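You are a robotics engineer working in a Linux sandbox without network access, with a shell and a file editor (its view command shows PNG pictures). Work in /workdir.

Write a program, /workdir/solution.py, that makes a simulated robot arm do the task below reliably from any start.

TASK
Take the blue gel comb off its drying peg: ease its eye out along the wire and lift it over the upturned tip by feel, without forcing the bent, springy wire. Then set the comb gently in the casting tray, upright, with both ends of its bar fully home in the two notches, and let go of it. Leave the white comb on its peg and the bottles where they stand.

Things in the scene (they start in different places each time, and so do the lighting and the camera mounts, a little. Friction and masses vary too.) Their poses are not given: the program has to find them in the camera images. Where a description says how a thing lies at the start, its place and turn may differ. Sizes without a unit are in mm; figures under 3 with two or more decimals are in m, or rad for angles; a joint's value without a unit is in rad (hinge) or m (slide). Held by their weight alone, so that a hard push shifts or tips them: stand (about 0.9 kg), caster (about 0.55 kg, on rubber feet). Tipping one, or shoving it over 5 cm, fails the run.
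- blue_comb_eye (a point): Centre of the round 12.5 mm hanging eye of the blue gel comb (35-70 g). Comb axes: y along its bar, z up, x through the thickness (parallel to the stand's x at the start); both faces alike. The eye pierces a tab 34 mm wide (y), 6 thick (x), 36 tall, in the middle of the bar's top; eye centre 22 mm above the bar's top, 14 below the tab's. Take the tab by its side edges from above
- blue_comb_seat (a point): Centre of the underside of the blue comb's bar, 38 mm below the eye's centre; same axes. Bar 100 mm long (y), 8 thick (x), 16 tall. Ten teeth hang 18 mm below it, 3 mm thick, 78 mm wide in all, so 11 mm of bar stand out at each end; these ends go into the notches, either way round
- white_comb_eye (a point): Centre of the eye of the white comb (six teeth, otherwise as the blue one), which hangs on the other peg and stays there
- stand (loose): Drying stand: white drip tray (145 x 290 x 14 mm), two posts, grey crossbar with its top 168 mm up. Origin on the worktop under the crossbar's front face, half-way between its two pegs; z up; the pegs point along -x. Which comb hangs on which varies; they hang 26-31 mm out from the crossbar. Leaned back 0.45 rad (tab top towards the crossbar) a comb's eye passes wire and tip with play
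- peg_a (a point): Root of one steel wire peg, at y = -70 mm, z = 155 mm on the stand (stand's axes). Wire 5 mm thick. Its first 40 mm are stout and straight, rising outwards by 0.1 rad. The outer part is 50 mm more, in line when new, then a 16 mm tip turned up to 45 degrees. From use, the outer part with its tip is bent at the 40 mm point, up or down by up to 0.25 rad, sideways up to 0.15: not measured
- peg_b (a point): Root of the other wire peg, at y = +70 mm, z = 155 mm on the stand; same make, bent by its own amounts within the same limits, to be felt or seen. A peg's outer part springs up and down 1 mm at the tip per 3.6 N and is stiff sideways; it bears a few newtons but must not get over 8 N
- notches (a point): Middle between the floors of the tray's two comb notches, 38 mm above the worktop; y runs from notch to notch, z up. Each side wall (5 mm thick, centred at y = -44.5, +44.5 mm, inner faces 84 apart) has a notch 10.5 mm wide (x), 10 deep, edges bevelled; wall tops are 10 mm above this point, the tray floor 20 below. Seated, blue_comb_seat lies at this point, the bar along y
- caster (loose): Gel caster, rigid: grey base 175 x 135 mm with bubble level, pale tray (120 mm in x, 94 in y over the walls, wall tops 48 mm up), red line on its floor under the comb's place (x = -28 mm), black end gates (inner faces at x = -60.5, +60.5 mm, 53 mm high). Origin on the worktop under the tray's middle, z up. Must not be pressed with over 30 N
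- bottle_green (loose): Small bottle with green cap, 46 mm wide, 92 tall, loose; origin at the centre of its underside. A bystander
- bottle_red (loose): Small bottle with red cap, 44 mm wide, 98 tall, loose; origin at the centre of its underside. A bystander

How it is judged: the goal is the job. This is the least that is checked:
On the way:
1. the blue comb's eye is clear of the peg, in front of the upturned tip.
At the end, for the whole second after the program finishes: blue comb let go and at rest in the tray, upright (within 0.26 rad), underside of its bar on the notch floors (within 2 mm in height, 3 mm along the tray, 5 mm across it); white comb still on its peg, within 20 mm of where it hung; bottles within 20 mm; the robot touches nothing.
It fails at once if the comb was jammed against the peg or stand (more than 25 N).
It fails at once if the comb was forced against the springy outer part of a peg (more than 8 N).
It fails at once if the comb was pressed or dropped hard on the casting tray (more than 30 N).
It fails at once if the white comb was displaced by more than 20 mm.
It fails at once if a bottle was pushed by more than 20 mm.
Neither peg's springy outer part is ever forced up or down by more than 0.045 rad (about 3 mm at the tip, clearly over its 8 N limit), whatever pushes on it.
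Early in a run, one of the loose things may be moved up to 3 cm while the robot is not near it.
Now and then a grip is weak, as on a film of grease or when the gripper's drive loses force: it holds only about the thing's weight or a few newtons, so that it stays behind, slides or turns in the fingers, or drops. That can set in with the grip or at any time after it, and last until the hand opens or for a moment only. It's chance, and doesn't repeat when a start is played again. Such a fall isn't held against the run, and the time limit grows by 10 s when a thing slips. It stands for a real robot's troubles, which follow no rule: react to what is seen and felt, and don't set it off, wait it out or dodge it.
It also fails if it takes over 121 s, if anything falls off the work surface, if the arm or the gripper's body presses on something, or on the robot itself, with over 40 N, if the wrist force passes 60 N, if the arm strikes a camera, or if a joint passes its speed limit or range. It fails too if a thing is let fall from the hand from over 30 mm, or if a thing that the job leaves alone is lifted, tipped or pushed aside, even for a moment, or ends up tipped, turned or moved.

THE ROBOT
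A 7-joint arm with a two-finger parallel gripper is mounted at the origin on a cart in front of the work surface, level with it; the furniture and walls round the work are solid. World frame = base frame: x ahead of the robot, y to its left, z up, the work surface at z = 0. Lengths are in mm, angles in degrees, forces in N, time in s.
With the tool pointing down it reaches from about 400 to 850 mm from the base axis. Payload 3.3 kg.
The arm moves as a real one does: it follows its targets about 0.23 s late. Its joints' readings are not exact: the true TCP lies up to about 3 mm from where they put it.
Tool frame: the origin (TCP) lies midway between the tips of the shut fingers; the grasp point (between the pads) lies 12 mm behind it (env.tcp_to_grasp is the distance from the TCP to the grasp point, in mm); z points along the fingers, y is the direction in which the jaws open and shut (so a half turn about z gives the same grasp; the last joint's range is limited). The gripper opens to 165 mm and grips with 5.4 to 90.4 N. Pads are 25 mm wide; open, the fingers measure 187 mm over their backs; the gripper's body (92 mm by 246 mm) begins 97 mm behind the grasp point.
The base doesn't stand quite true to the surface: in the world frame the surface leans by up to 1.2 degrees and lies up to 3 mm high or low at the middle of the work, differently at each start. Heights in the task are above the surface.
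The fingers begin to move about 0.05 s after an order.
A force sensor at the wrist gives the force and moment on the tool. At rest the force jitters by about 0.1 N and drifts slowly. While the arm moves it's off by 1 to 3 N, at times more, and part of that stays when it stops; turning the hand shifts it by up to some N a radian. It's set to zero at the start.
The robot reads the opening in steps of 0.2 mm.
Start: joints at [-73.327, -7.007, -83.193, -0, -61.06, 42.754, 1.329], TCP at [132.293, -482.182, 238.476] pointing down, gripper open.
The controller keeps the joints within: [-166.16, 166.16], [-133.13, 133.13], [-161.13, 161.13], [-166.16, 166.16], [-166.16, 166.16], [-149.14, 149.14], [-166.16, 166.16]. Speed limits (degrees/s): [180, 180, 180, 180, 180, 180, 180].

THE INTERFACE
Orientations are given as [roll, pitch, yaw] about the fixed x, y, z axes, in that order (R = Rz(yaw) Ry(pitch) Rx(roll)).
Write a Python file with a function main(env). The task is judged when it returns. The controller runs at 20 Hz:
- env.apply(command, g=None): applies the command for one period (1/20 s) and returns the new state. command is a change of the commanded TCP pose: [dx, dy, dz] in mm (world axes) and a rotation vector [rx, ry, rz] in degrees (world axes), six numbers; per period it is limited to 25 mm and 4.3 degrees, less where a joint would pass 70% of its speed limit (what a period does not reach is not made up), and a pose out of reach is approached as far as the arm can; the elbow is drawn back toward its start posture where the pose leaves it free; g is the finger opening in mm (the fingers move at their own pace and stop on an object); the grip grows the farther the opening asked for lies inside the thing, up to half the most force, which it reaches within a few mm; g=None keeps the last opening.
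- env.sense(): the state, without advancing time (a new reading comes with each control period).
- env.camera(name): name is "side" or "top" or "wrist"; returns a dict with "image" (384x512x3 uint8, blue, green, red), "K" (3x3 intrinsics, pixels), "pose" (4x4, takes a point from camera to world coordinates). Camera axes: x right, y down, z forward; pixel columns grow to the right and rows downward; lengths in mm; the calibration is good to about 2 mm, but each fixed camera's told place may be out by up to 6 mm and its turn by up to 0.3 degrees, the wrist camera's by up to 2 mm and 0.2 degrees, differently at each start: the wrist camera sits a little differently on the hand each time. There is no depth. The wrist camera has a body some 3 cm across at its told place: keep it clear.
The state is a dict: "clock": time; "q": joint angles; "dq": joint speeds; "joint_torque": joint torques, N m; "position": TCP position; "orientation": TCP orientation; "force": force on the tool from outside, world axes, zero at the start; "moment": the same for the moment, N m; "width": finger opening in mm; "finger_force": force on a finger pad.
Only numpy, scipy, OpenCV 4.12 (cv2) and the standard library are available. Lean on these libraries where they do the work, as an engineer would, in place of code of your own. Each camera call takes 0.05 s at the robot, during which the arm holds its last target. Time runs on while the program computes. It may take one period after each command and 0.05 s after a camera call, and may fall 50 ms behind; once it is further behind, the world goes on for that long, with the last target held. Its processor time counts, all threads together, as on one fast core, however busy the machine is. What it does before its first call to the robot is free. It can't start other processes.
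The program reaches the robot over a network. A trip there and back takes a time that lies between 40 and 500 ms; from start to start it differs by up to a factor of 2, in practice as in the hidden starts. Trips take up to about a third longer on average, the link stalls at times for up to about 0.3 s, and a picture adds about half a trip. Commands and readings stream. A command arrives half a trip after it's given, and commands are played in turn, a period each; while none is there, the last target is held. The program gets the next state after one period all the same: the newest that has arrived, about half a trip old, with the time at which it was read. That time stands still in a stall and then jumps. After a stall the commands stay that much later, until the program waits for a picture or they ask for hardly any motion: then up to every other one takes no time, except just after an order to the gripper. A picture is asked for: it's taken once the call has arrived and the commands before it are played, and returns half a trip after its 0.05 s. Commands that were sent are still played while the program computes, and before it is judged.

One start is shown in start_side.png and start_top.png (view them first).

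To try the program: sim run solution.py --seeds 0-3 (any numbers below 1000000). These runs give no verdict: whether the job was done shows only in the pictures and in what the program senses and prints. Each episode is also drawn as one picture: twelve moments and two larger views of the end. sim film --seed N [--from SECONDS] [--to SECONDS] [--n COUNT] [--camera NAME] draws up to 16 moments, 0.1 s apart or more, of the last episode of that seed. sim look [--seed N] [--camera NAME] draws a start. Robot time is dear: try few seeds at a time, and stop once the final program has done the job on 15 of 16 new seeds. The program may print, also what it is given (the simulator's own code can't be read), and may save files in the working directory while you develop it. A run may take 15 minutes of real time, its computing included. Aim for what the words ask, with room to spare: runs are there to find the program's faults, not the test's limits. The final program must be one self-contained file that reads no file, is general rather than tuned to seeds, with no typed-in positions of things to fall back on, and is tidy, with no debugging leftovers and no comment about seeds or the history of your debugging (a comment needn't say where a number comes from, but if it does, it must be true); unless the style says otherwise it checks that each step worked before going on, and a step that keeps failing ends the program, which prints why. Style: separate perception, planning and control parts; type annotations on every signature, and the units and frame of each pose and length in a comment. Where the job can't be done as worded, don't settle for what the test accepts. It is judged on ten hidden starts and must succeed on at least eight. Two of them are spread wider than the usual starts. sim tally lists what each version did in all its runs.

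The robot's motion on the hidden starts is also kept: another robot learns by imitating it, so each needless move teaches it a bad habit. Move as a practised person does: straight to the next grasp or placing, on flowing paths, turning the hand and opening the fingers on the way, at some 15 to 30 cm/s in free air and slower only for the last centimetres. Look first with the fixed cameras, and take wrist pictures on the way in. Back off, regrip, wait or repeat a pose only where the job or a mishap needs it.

View /workdir/start_side.png

View /workdir/start_top.png

```bash
cd /workdir; ls -la; sim --help; sim run --help; sim look --help; sim film --help; python3 -V; nproc
```

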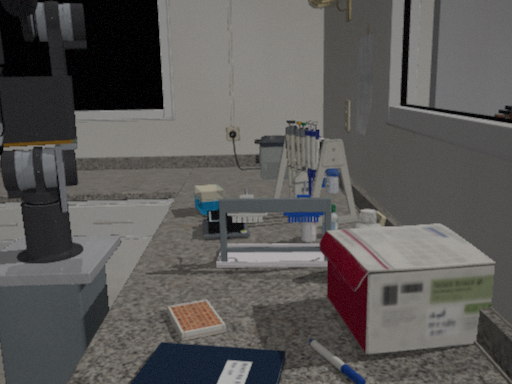

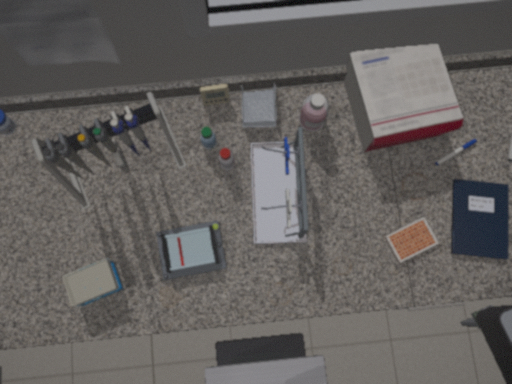

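```text
total 604
drwxr-xr-x  3 agent agent   4096 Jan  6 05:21 .
drwxr-xr-x 23 root  root    4096 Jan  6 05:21 ..
drwxr-xr-x  2 agent agent   4096 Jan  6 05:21 pics
-rw-r--r--  1 agent agent 305589 Jan  1  1970 start_side.png
-rw-r--r--  1 agent agent 297404 Jan  1  1970 start_top.png
usage: sim [-h] {run,look,film,tally} ...

positional arguments:
  {run,look,film,tally}

options:
  -h, --help            show this help message and exit
usage: sim run [-h] [--seeds SEEDS] [--film] program

positional arguments:
  program

options:
  -h, --help     show this help message and exit
  --seeds SEEDS
  --film
usage: sim look [-h] [--seed SEED] [--camera CAMERA]

options:
  -h, --help       show this help message and exit
  --seed SEED
  --camera CAMERA
usage: sim film [-h] [--seed SEED] [--from START] [--to STOP] [--n N]
                [--camera CAMERA]

options:
  -h, --help       show this help message and exit
  --seed SEED
  --from START
  --to STOP
  --n N
  --camera CAMERA
Python 3.13.15
4
```

```bash
cd /workdir; for s in 0 1 2 3 4 5; do sim look --seed $s; done; sim look --seed 0 --camera wrist; ls -la . pics; sim tally; python3 -c "import matplotlib; print('mpl')"; pip list 2>/dev/null
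```

```text
picture: /workdir/pics/look_1.png
picture: /workdir/pics/look_2.png
picture: /workdir/pics/look_3.png
picture: /workdir/pics/look_4.png
picture: /workdir/pics/look_5.png
picture: /workdir/pics/look_6.png
picture: /workdir/pics/look_7.png
.:
total 604
drwxr-xr-x  3 agent agent   4096 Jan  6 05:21 .
drwxr-xr-x 23 root  root    4096 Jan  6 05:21 ..
drwxr-xr-x  2 agent agent   4096 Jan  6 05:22 pics
-rw-r--r--  1 agent agent 305589 Jan  1  1970 start_side.png
-rw-r--r--  1 agent agent 297404 Jan  1  1970 start_top.png

pics:
total 2128
drwxr-xr-x 2 agent agent   4096 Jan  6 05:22 .
drwxr-xr-x 3 agent agent   4096 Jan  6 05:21 ..
-rw-r--r-- 1 agent agent 310795 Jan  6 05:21 look_1.png
-rw-r--r-- 1 agent agent 312723 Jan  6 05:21 look_2.png
-rw-r--r-- 1 agent agent 311545 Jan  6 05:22 look_3.png
-rw-r--r-- 1 agent agent 314634 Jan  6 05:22 look_4.png
-rw-r--r-- 1 agent agent 312403 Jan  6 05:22 look_5.png
-rw-r--r-- 1 agent agent 321030 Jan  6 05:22 look_6.png
-rw-r--r-- 1 agent agent 271655 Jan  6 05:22 look_7.png
no runs yet
Traceback (most recent call last):
  File "<string>", line 1, in <module>
    import matplotlib; print('mpl')
    ^^^^^^^^^^^^^^^^^
ModuleNotFoundError: No module named 'matplotlib'
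```

```bash
cd /workdir; python3 -c "
import cv2,numpy as np
im=[cv2.imread(f'pics/look_{i}.png') for i in range(1,8)]
print([i.shape for i in im])
cv2.imwrite('m.png',np.vstack([np.hstack(im[0:3]),np.hstack(im[3:6])]))"
```

View /workdir/m.png

View /workdir/pics/look_7.png

```text
[(384, 512, 3), (384, 512, 3), (384, 512, 3), (384, 512, 3), (384, 512, 3), (384, 512, 3), (384, 512, 3)]
```

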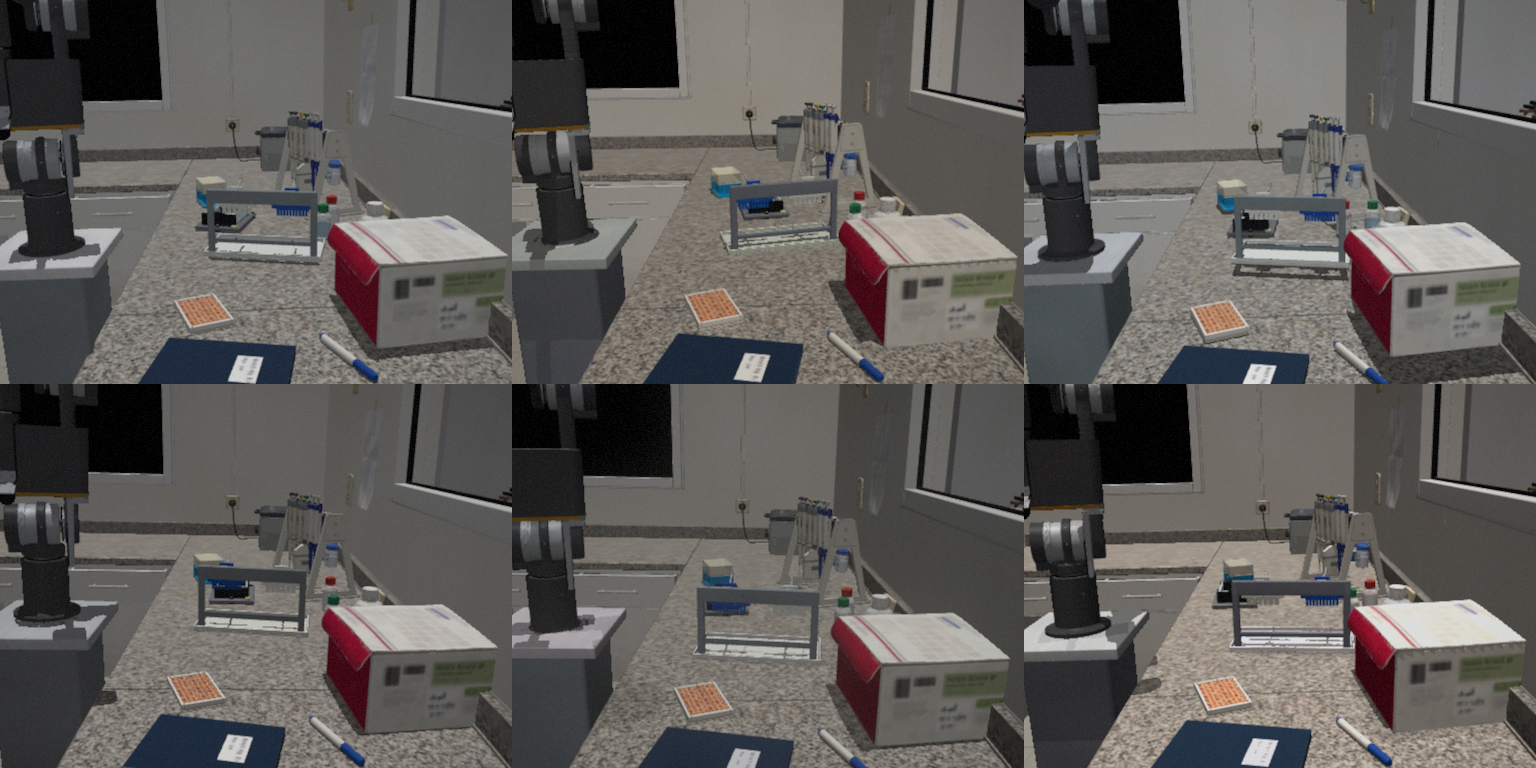

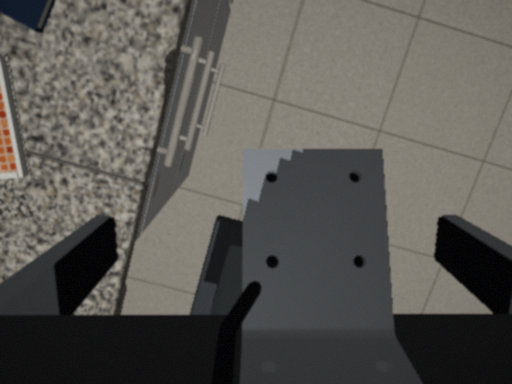

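```bash
cd /workdir; for s in 0 1 2 3 4 5 6 7 8 9 10 11; do sim look --seed $s --camera top; done; python3 -c "
import cv2,numpy as np
im=[cv2.imread(f'pics/look_{i}.png') for i in range(8,20)]
im=[cv2.resize(i[70:330,110:370],None,fx=1.8,fy=1.8,interpolation=cv2.INTER_CUBIC) for i in im]
cv2.imwrite('m.png',np.vstack([np.hstack(im[k:k+4]) for k in (0,4,8)]))"
mkdir -p d; cat > probe.py <<'E'
import numpy as np,pickle,time
def main(env):
    np.set_printoptions(precision=3,suppress=True)
    s=env.sense();print(s, env.tcp_to_grasp)
    o={}
    for n in ('top','side','wrist'):
        c=env.camera(n);o[n]=c;print(n,c.keys(),c['K'],c['pose'],env.sense()['clock'])
    o['s']=s
    pickle.dump(o,open('d/probe_%d.pkl'%time.time(),'wb'))
E
sim run probe.py --seeds 0
```

View /workdir/m.png

```text
picture: /workdir/pics/look_8.png
picture: /workdir/pics/look_9.png
picture: /workdir/pics/look_10.png
picture: /workdir/pics/look_11.png
picture: /workdir/pics/look_12.png
picture: /workdir/pics/look_13.png
picture: /workdir/pics/look_14.png
picture: /workdir/pics/look_15.png
picture: /workdir/pics/look_16.png
picture: /workdir/pics/look_17.png
picture: /workdir/pics/look_18.png
picture: /workdir/pics/look_19.png
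seed 0: ran (3.9 s)
  peaks (forces smoothed over 0.04 s; joint_speed as a share of its limit): {'wrist_N': 0.06, 'joint_speed': 0.0}
  printed:
    {'clock': 0.0, 'q': array([-73.227,  -6.884, -83.334,   0.002, -61.14 ,  42.875,   1.309]), 'dq': array([-0.194, -0.051, -0.193, -0.002,  0.067,  0.304,  0.04 ]), 'joint_torque': array([  0.051, -21.955,  26.515,  -1.658,   2.536,  -0.006,   0.004]), 'position': array([ 132.471, -479.693,  235.944]), 'orientation': array([-179.991,   -0.465,  105.464]), 'force': array([0., 0., 0.]), 'moment': array([-0.003, -0.002, -0.004]), 'finger_force': 0.0, 'width': 165.20499999999998} 11.5
    top dict_keys(['image', 'K', 'pose']) [[514.632   0.    251.385]
     [  0.    514.632 191.614]
     [  0.      0.      1.   ]] [[  -0.004   -0.979    0.205  314.276]
     [  -1.       0.006    0.009    7.852]
     [  -0.01    -0.205   -0.979 1422.703]
     [   0.       0.       0.       1.   ]] 0.5833
    side dict_keys(['image', 'K', 'pose']) [[517.785   0.    264.963]
     [  0.    517.785 197.007]
     [  0.      0.      1.   ]] [[    0.999    -0.033     0.04    514.429]
     [   -0.047    -0.223     0.974 -1339.143]
     [   -0.023    -0.974    -0.224   428.235]
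     [    0.        0.        0.        1.   ]] 1.5
    wrist dict_keys(['image', 'K', 'pose']) [[419.444   0.    255.277]
     [  0.    419.444 189.234]
     [  0.      0.      1.   ]] [[  -0.964   -0.259   -0.06   161.98 ]
     [  -0.266    0.939    0.22  -548.244]
     [  -0.       0.228   -0.974  445.947]
     [   0.       0.       0.       1.   ]] 2.3417
1 run
```

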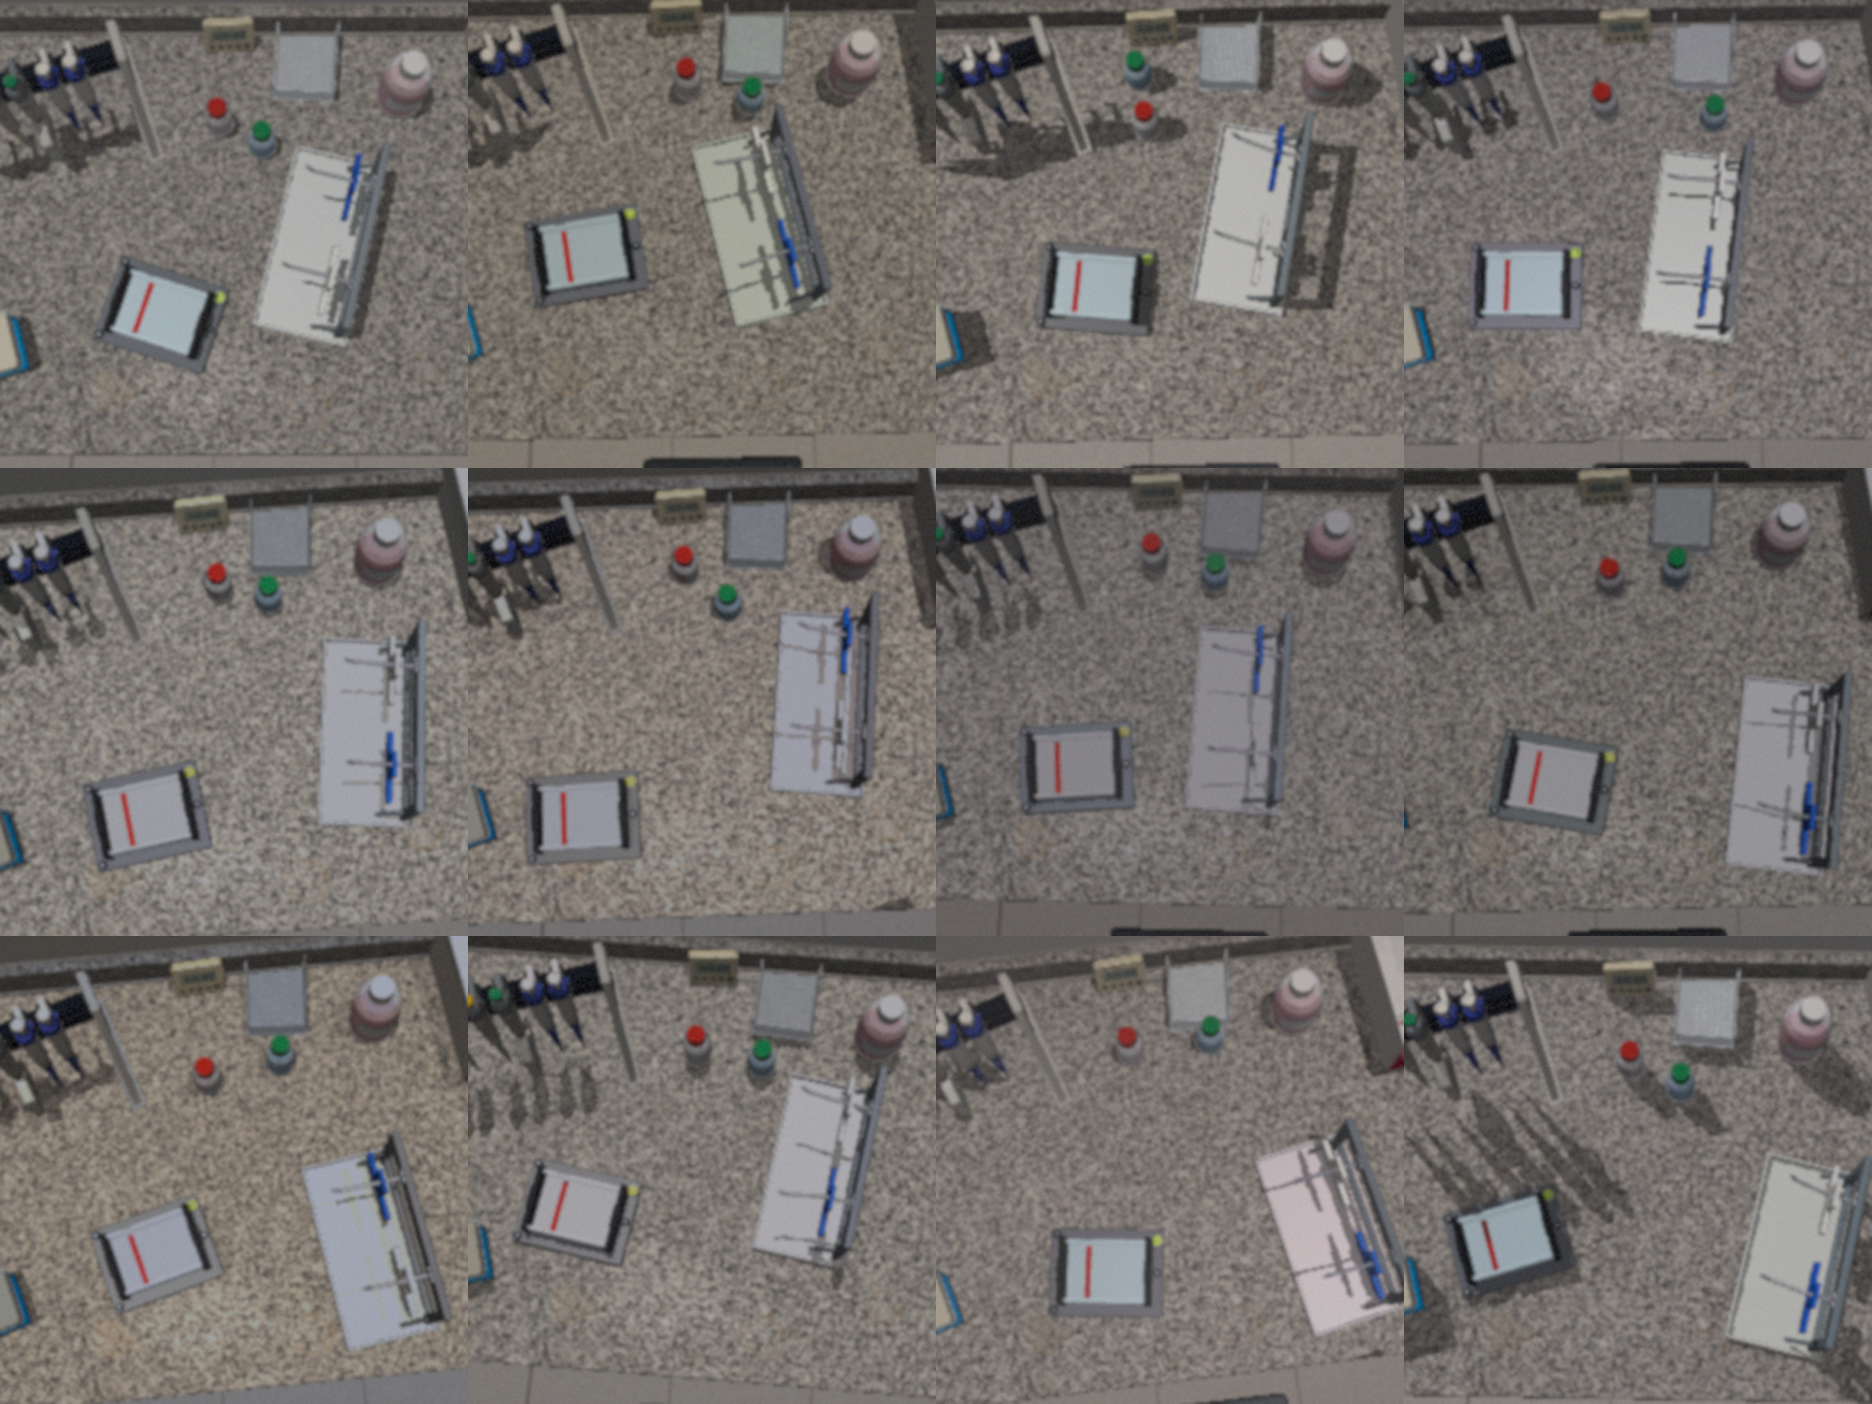

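```bash
cd /workdir; cat > t0.py <<'E'
import cv2,numpy as np
for i in list(range(8,20)):
    im=cv2.imread(f'pics/look_{i}.png').astype(np.float32)
    b,g,r=im.transpose(2,0,1)
    for nm,m in (('blue',(b-np.maximum(r,g))/(b+10)>0.3),('red',(r-np.maximum(b,g))/(r+10)>0.3)):
        n,l,st,c=cv2.connectedComponentsWithStats(m.astype(np.uint8))
        out=[]
        for k in range(1,n):
            if st[k,4]>25:
                p=np.argwhere(l==k)[:,::-1];e=np.sqrt(np.linalg.eigvalsh(np.cov(p.T))*12)
                out.append((c[k].round().astype(int).tolist(),e.round().astype(int).tolist(),im[l==k].mean(0).astype(int).tolist()))
        print(i,nm,[o for o in out if 20<o[1][1]<60])
E
python3 t0.py
```

```text
8 blue [([14, 90], [15, 24], [112, 63, 38]), ([306, 172], [3, 36], [135, 76, 50])]
8 red [([189, 240], [2, 28], [85, 83, 168])]
9 blue [([288, 210], [5, 37], [127, 73, 43])]
9 red [([165, 212], [3, 27], [77, 79, 162])]
10 blue [([299, 155], [3, 36], [135, 75, 53])]
10 red [([188, 229], [2, 28], [86, 85, 164])]
11 blue [([13, 89], [15, 22], [106, 58, 35]), ([277, 226], [2, 36], [137, 82, 57])]
11 red [([167, 228], [2, 28], [83, 80, 159])]
12 blue [([327, 236], [5, 36], [135, 76, 45])]
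12 red [([181, 265], [3, 29], [81, 80, 163])]
13 blue [([139, 115], [9, 27], [78, 39, 34]), ([320, 164], [5, 35], [129, 71, 44])]
13 red [([163, 266], [2, 28], [77, 74, 156])]
14 blue [([13, 80], [15, 24], [88, 48, 28]), ([289, 168], [3, 21], [124, 74, 56])]
14 red [([177, 235], [3, 26], [74, 73, 140])]
15 blue [([334, 264], [7, 36], [112, 60, 35])]
15 red [([182, 242], [3, 29], [74, 74, 150])]
16 blue [([320, 208], [5, 36], [115, 65, 39])]
16 red [([187, 249], [2, 27], [83, 80, 163])]
17 blue [([20, 73], [22, 41], [102, 56, 33]), ([310, 217], [3, 37], [135, 78, 53])]
17 red [([160, 220], [3, 27], [82, 82, 160])]
18 blue [([351, 252], [6, 37], [130, 78, 56])]
18 red [([194, 256], [2, 26], [86, 85, 158])]
19 blue [([13, 91], [15, 23], [116, 64, 38]), ([336, 270], [5, 36], [145, 77, 47])]
19 red [([158, 243], [2, 25], [72, 70, 138])]
```

```bash
cd /workdir; cat > plib.py <<'E'
import numpy as np,pickle,time,cv2
from scipy.spatial.transform import Rotation as Rot
np.set_printoptions(precision=2,suppress=True)
def back(c,uv,z):
    d=c['pose'][:3,:3]@np.linalg.solve(c['K'],[uv[0],uv[1],1]);o=c['pose'][:3,3]
    return o+d*(z-o[2])/d[2]
def blob(c,col,z,L):
    im=c['image'].astype(np.float32);b,g,r=im.transpose(2,0,1)
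    m=(b-np.maximum(r,g))/(b+10)>0.25 if col=='b' else (r-np.maximum(b,g))/(r+10)>0.25
    n,l,st,cc=cv2.connectedComponentsWithStats(m.astype(np.uint8));best=None
    for k in range(1,n):
        if st[k,4]<25: continue
        p=np.array([back(c,q,z) for q in np.argwhere(l==k)[:,::-1]])[:,:2]
        w,v=np.linalg.eigh(np.cov(p.T));e=np.sqrt(w*12)
        if e[0]<22 and abs(p.mean(0)[1])<350:
            s=abs(e[1]-L)
            if best is None or s<best[0]: best=(s,p.mean(0),v[:,1]*np.sign(v[0,1]))
    return best[1:]
class A:
    def __init__(s,env):
        s.env=env;st=env.sense();s.p=st['position'].copy();s.R=Rot.from_euler('xyz',st['orientation'],degrees=True);s.log=[];s.pics=[]
    def step(s,p,R,g=None):
        st=s.env.apply(np.r_[p-s.p,(R*s.R.inv()).as_rotvec(degrees=True)],g);s.p=np.array(p);s.R=R
        s.log.append((s.p,R.as_matrix(),st));return st
    def move(s,p,R,v=200,g=None):
        p0,R0=s.p,s.R;rv=(R*R0.inv()).as_rotvec();p=np.array(p,float)
        n=int(max(np.linalg.norm(p-p0)/v,np.degrees(np.linalg.norm(rv))/50,0.3)*1.5*20)+1
        for i in range(1,n+1):
            t=i/n;t=t*t*(3-2*t);s.step(p0+(p-p0)*t,Rot.from_rotvec(rv*t)*R0,g)
    def wait(s,n,g=None):
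        for i in range(n): st=s.step(s.p,s.R,g)
        return st
    def pic(s,n):
        c=s.env.camera(n);c['name']=n;c['state']=s.env.sense();c['cmd']=(s.p,s.R.as_matrix());s.pics.append(c);return c
    def save(s,n): pickle.dump(dict(log=s.log,pics=s.pics),open(f'd/{n}.pkl','wb'))
def down(yaw): return Rot.from_euler('xyz',[180,0,yaw],degrees=True)
E
cat plib.py > probe.py; cat >> probe.py <<'E'
def main(env):
    a=A(env);c=a.pic('top');a.pic('side')
    b,ub=blob(c,'b',125,95);r,ur=blob(c,'r',18,80);print(b,ub,r,ur)
    yb=np.degrees(np.arctan2(ub[1],ub[0]));Y=np.r_[ub,0];O=np.array([-ub[1],ub[0],0]);B=np.r_[b,0];Z=np.array([0,0,1.])
    def look(p,R,g=None):
        a.move(p,R,g=g);a.wait(8);a.pic('wrist');print(a.pics[-1]['state']['q'],a.pics[-1]['state']['force'])
    R=down(yb+90)
    look(B+Z*260,R,70)
    look(B+Z*215,R)
    look(B+Z*215+Y*80,R)
    look(B+Z*215-Y*80,R)
    look(B+Z*215-O*60,R)
    look(B+Z*230,down(yb))
    R=down(yb-90)
    look(B+Z*230,R)
    look(B+Z*215+O*80,R)
    look(B+Z*215+O*80-Y*80,R)
    yr=np.degrees(np.arctan2(ur[1],ur[0]))
    look(np.r_[r,215],down(yr-90),34)
    look(np.r_[r,120],down(yr-90))
    a.save('p1')
E
sim run probe.py --seeds 0; python3 -c "
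import pickle,cv2,numpy as np
d=pickle.load(open('d/p1.pkl','rb'));im=[p['image'] for p in d['pics'][1:]]
cv2.imwrite('m.png',np.vstack([np.hstack(im[k:k+3]) for k in (0,3,6,9)]))"
```

View /workdir/m.png

```text
seed 0: stopped at 32.39 s: the force at the wrist passed 60 N (32.39 s)
  peaks (forces smoothed over 0.04 s; joint_speed as a share of its limit): {'wrist_N': 68.01, 'joint_speed': 0.65}
  printed:
    [ 638.2  -121.22] [ 0.97 -0.25] [472.96 191.88] [ 0.95 -0.31]
    [ -9.61  14.56 -59.76  -0.49 -52.53  53.18  95.  ] [ 1.19 -0.49 -0.31]
    [ -9.6   14.12 -64.98  -0.49 -51.92  48.99  95.04] [ 0.96 -0.78 -0.09]
    [-10.15  26.2  -51.16  -0.48 -46.83  55.81  94.47] [ 0.95 -0.45 -0.44]
    [ -8.9    2.7  -76.76  -0.47 -56.29  44.3   95.74] [ 0.92 -0.55 -0.12]
    [-14.8   13.92 -65.21  -0.45 -52.    48.85  89.67] [ 1.57 -0.54 -0.11]
    [-19.5    7.3  -83.58   4.44   4.98  94.17 165.96] [ 1.66 -4.08  0.09]
    [ -52.18   10.95 -113.14   35.19  107.7   149.14  166.1 ] [-0.3  -5.61 -0.23]
    [ -45.48    7.02 -121.82   39.46  114.78  149.06  166.1 ] [-0.35 -5.58  0.26]
    [ -51.59   -3.05 -131.63   40.48  111.6   148.37  161.31] [ 17.73 -25.3  -10.35]
    [ -52.96  -41.1  -161.07   37.67  103.43  149.14  166.1 ] [-0.05 -5.48  0.03]
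seed 0 drawn, picture: /workdir/pics/film_2_0.png
1 run
Traceback (most recent call last):
  File "<string>", line 3, in <module>
    d=pickle.load(open('d/p1.pkl','rb'));im=[p['image'] for p in d['pics'][1:]]
                  ~~~~^^^^^^^^^^^^^^^^^
FileNotFoundError: [Errno 2] No such file or directory: 'd/p1.pkl'
```

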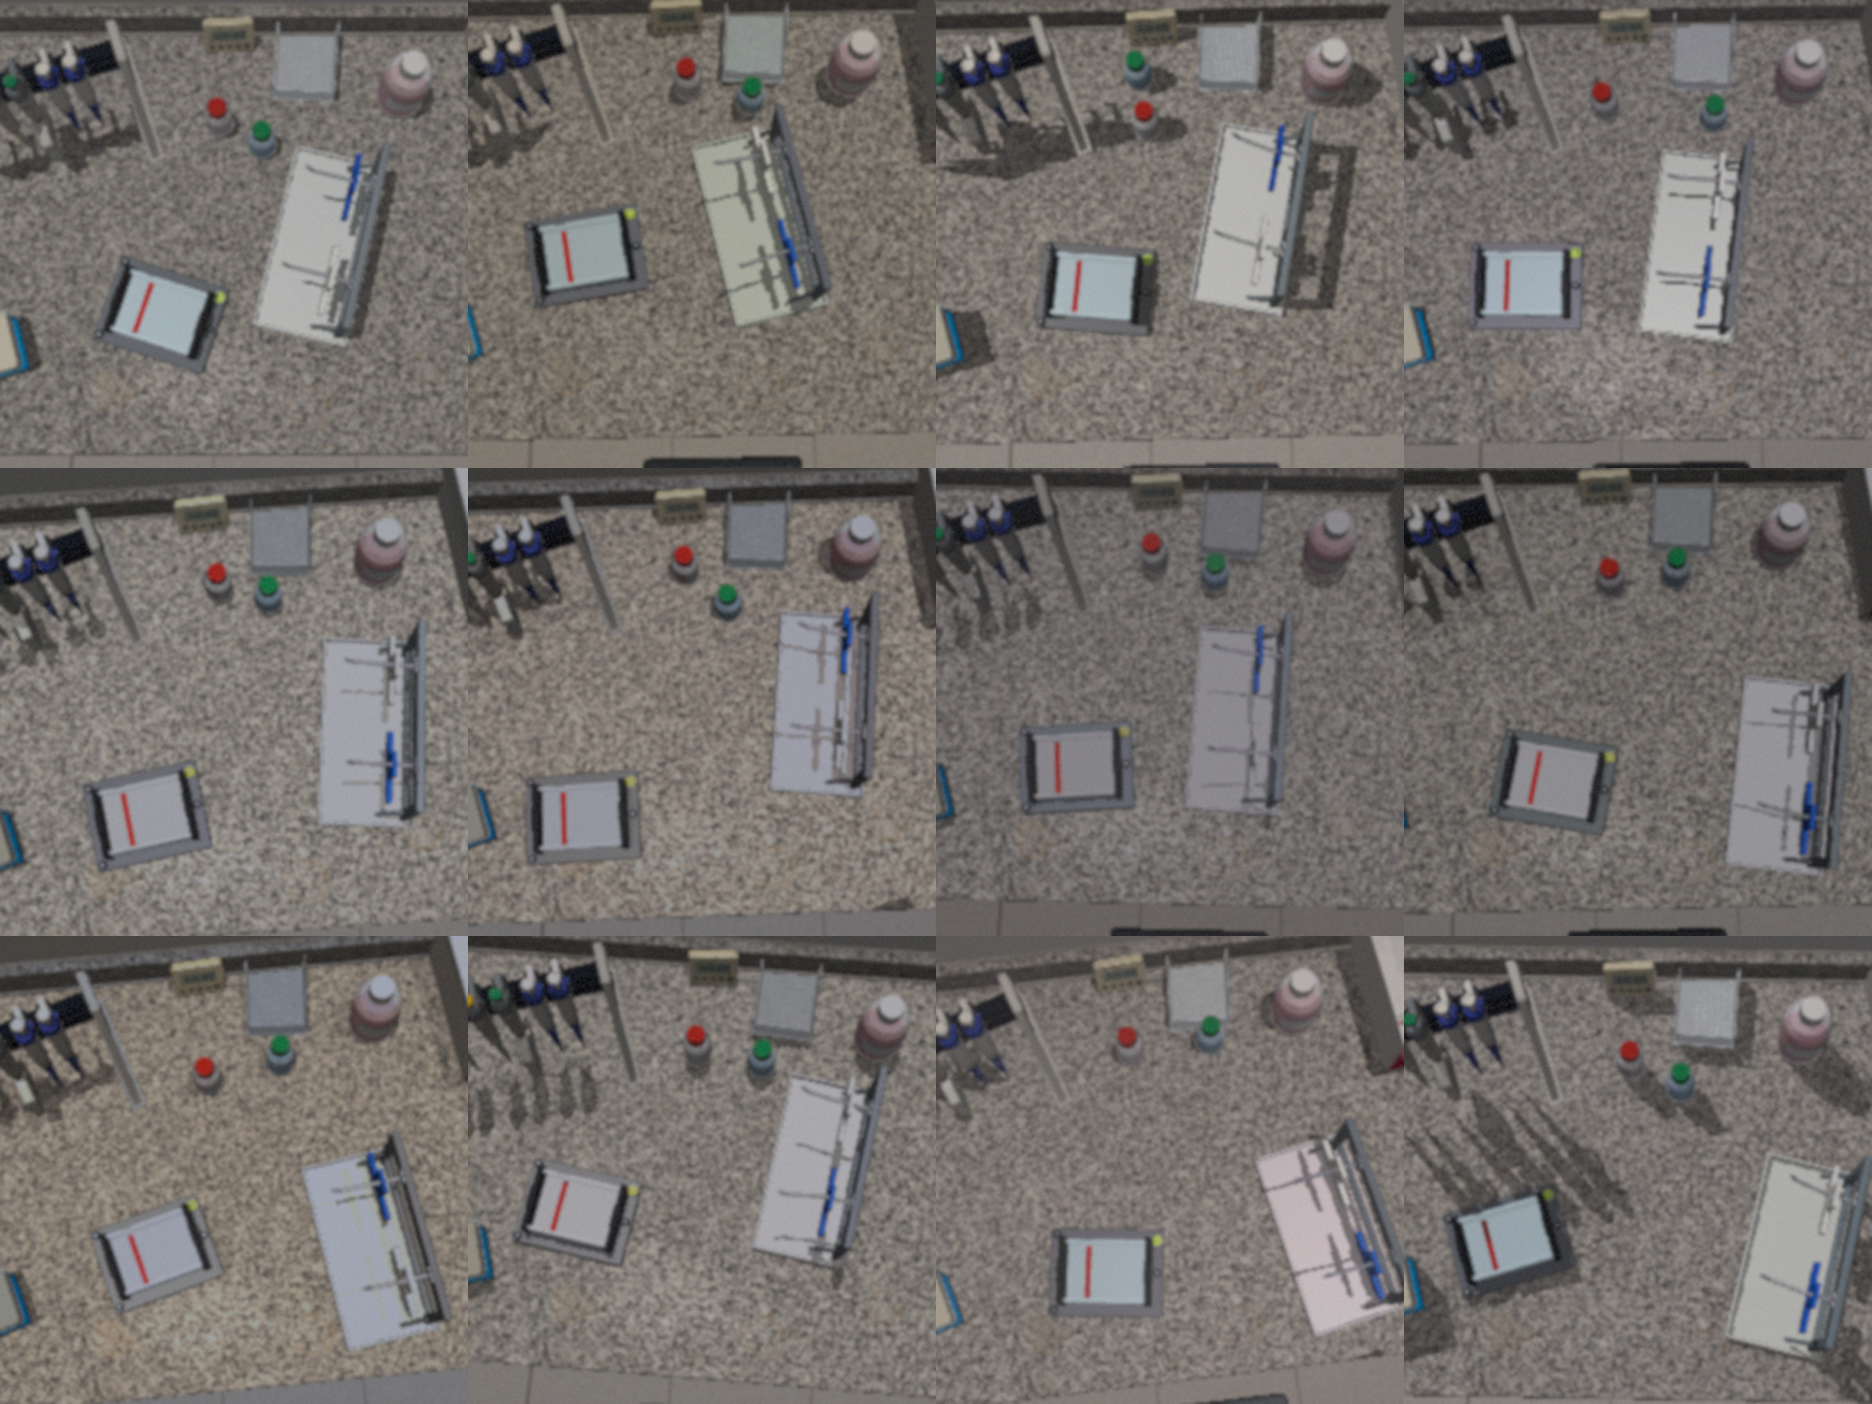

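View /workdir/pics/film_2_0.png

```bash
cd /workdir; sim film --seed 0 --from 3 --to 19 --n 12 --camera wrist
```

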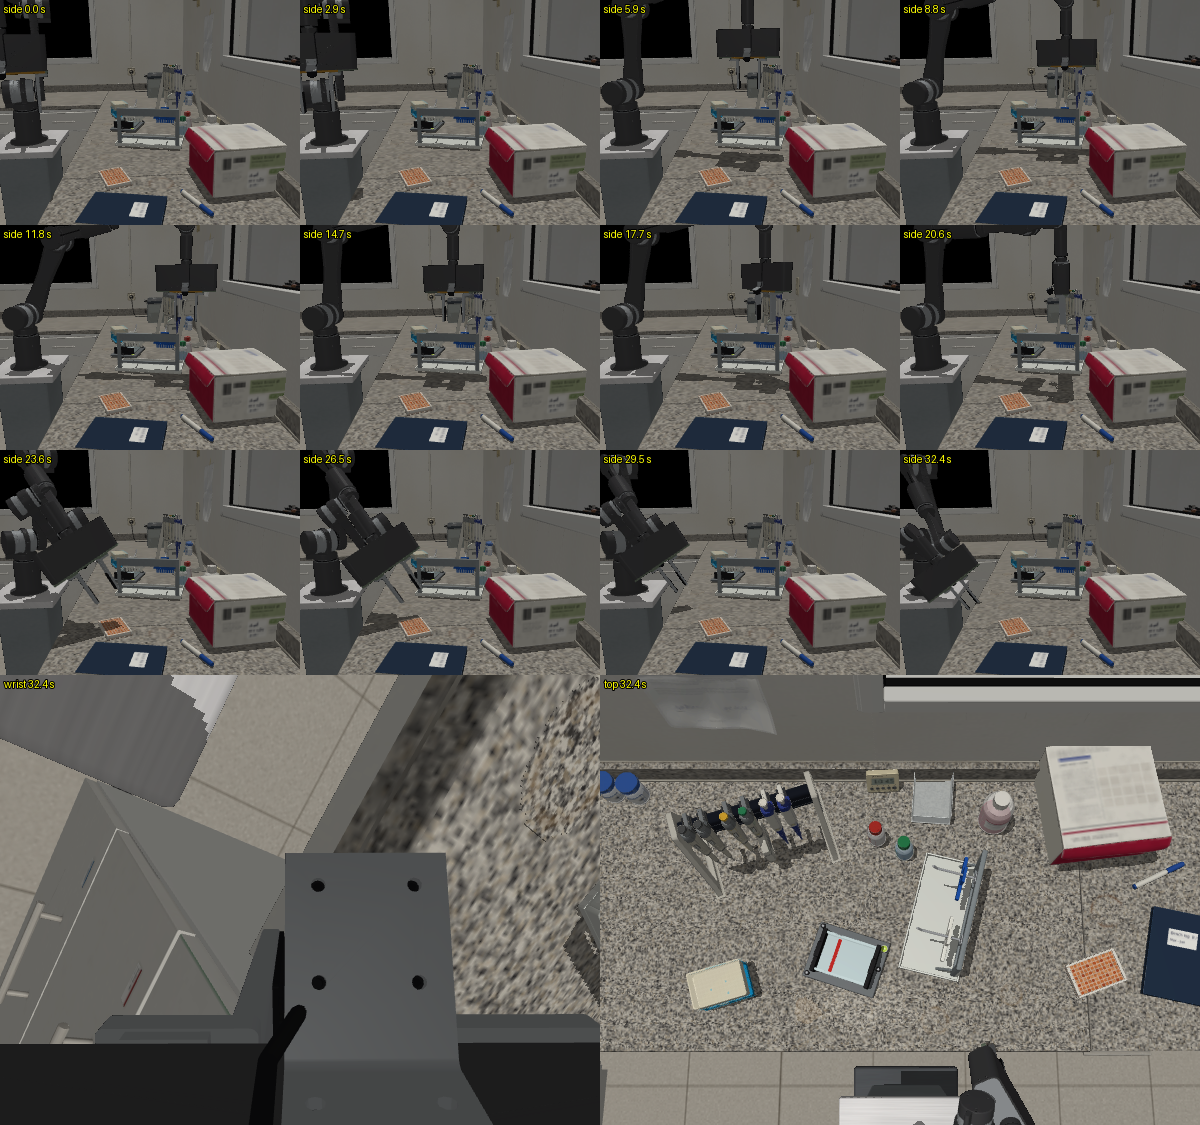

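```text
picture: /workdir/pics/part_0_0.png
```

View /workdir/pics/part_0_0.png

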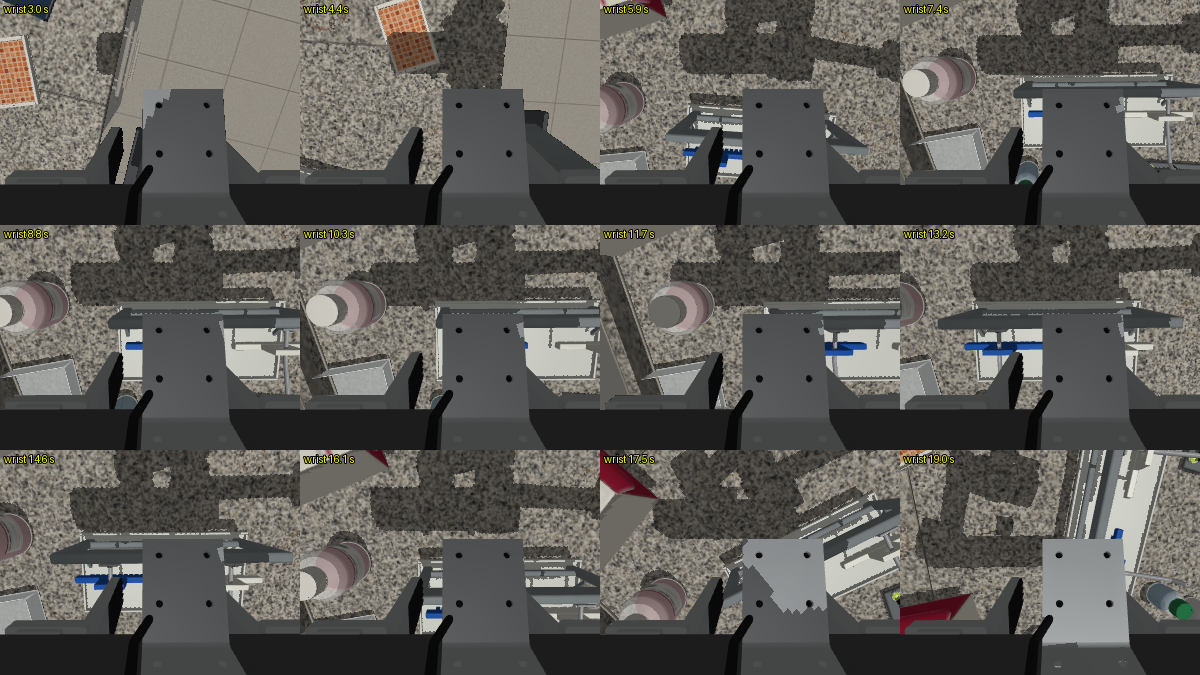

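```bash
cd /workdir; cat plib.py > probe.py; cat >> probe.py <<'E'
def main(env):
    a=A(env)
    try: run(a)
    finally: a.save('p2_%d'%(time.time()*10%1e7))
def run(a):
    c=a.pic('top');a.pic('side')
    b,ub=blob(c,'b',125,95);r,ur=blob(c,'r',18,80);print(b,ub,r,ur)
    yb=np.degrees(np.arctan2(ub[1],ub[0]));Y=np.r_[ub,0];O=np.array([-ub[1],ub[0],0]);B=np.r_[b,0];Z=np.array([0,0,1.])
    def look(p,R,g=None,w=6):
        a.move(p,R,v=280,g=g);a.wait(w);a.pic('wrist');print(a.pics[-1]['state']['q'],a.pics[-1]['state']['force'])
    a.move([280,-380,280],down(185),v=280)
    R=down(yb-90)
    look(B+Z*280-Y*130-O*40,R,w=0)
    a.wait(4);a.pic('wrist')
    look(B+Z*195+Y*55-O*30,R)
    yr=np.degrees(np.arctan2(ur[1],ur[0]));O2=np.array([-ur[1],ur[0],0])
    a.move(B+Z*200+O*120,R,g=34)
    look(np.r_[r,125]-O2*70,down(yr-90),34)
E
sim run probe.py --seeds 0-3; python3 -c "
import pickle,cv2,numpy as np,glob
rows=[]
for f in sorted(glob.glob('d/p2_*')):
  d=pickle.load(open(f,'rb'));im=[p['image'] for p in d['pics'][2:]];rows.append(np.hstack([im[0],im[2],im[3]]))
cv2.imwrite('m.png',np.vstack(rows))"
```

View /workdir/m.png

```text
seed 0: stopped at 6.31 s: the program stopped with an error, or used up its computing time (6.31 s)
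  peaks (forces smoothed over 0.04 s; joint_speed as a share of its limit): {'wrist_N': 1.78, 'joint_speed': 0.21}
  printed:
    Traceback (most recent call last):
      File "/workdir/probe.py", line 39, in main
        try: run(a)
             ~~~^^^
      File "/workdir/probe.py", line 49, in run
        look(B+Z*280-Y*130-O*40,R,w=0)
        ~~~~^^^^^^^^^^^^^^^^^^^^^^^^^^
      File "/workdir/probe.py", line 46, in look
        a.move(p,R,v=280,g=g);a.wait(w);a.pic('wrist');print(a.pics[-1]['state']['q'],a.pics[-1]['state']['force'])
                              ~~~~~~^^^
      File "/workdir/probe.py", line 32, in wait
        return st
               ^^
    UnboundLocalError: cannot access local variable 'st' where it is not associated with a value
    [ 638.2  -121.22] [ 0.97 -0.25] [472.96 191.88] [ 0.95 -0.31]
seed 1: stopped at 6.45 s: the program stopped with an error, or used up its computing time (6.45 s)
  peaks (forces smoothed over 0.04 s; joint_speed as a share of its limit): {'wrist_N': 0.33, 'joint_speed': 0.2}
  printed:
    Traceback (most recent call last):
      File "/workdir/probe.py", line 39, in main
        try: run(a)
             ~~~^^^
      File "/workdir/probe.py", line 49, in run
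        look(B+Z*280-Y*130-O*40,R,w=0)
        ~~~~^^^^^^^^^^^^^^^^^^^^^^^^^^
      File "/workdir/probe.py", line 46, in look
        a.move(p,R,v=280,g=g);a.wait(w);a.pic('wrist');print(a.pics[-1]['state']['q'],a.pics[-1]['state']['force'])
                              ~~~~~~^^^
      File "/workdir/probe.py", line 32, in wait
        return st
               ^^
    UnboundLocalError: cannot access local variable 'st' where it is not associated with a value
    [505.59 -86.87] [0.98 0.22] [518.32 242.3 ] [0.99 0.15]
seed 2: stopped at 5.96 s: the program stopped with an error, or used up its computing time (5.96 s)
  peaks (forces smoothed over 0.04 s; joint_speed as a share of its limit): {'wrist_N': 1.61, 'joint_speed': 0.21}
  printed:
    Traceback (most recent call last):
      File "/workdir/probe.py", line 39, in main
        try: run(a)
             ~~~^^^
      File "/workdir/probe.py", line 49, in run
        look(B+Z*280-Y*130-O*40,R,w=0)
        ~~~~^^^^^^^^^^^^^^^^^^^^^^^^^^
      File "/workdir/probe.py", line 46, in look
        a.move(p,R,v=280,g=g);a.wait(w);a.pic('wrist');print(a.pics[-1]['state']['q'],a.pics[-1]['state']['force'])
                              ~~~~~~^^^
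      File "/workdir/probe.py", line 32, in wait
        return st
               ^^
    UnboundLocalError: cannot access local variable 'st' where it is not associated with a value
    [ 662.92 -121.87] [ 0.98 -0.21] [491.96 189.05] [ 0.99 -0.1 ]
seed 3: stopped at 6.53 s: the program stopped with an error, or used up its computing time (6.53 s, 0.05 s of it while the program computed)
  peaks (forces smoothed over 0.04 s; joint_speed as a share of its limit): {'wrist_N': 0.65, 'joint_speed': 0.2}
  printed:
    Traceback (most recent call last):
      File "/workdir/probe.py", line 39, in main
        try: run(a)
             ~~~^^^
      File "/workdir/probe.py", line 49, in run
        look(B+Z*280-Y*130-O*40,R,w=0)
        ~~~~^^^^^^^^^^^^^^^^^^^^^^^^^^
      File "/workdir/probe.py", line 46, in look
        a.move(p,R,v=280,g=g);a.wait(w);a.pic('wrist');print(a.pics[-1]['state']['q'],a.pics[-1]['state']['force'])
                              ~~~~~~^^^
      File "/workdir/probe.py", line 32, in wait
        return st
               ^^
    UnboundLocalError: cannot access local variable 'st' where it is not associated with a value
    [473.68 -57.3 ] [ 0.99 -0.15] [491.2  244.74] [ 1. -0.]
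seed 0 drawn, picture: /workdir/pics/film_6_0.png
seed 1 drawn, picture: /workdir/pics/film_6_1.png
seed 2 drawn, picture: /workdir/pics/film_6_2.png
seed 3 drawn, picture: /workdir/pics/film_6_3.png
4 run
Traceback (most recent call last):
  File "<string>", line 5, in <module>
    d=pickle.load(open(f,'rb'));im=[p['image'] for p in d['pics'][2:]];rows.append(np.hstack([im[0],im[2],im[3]]))
                                                                                              ~~^^^
IndexError: list index out of range
```

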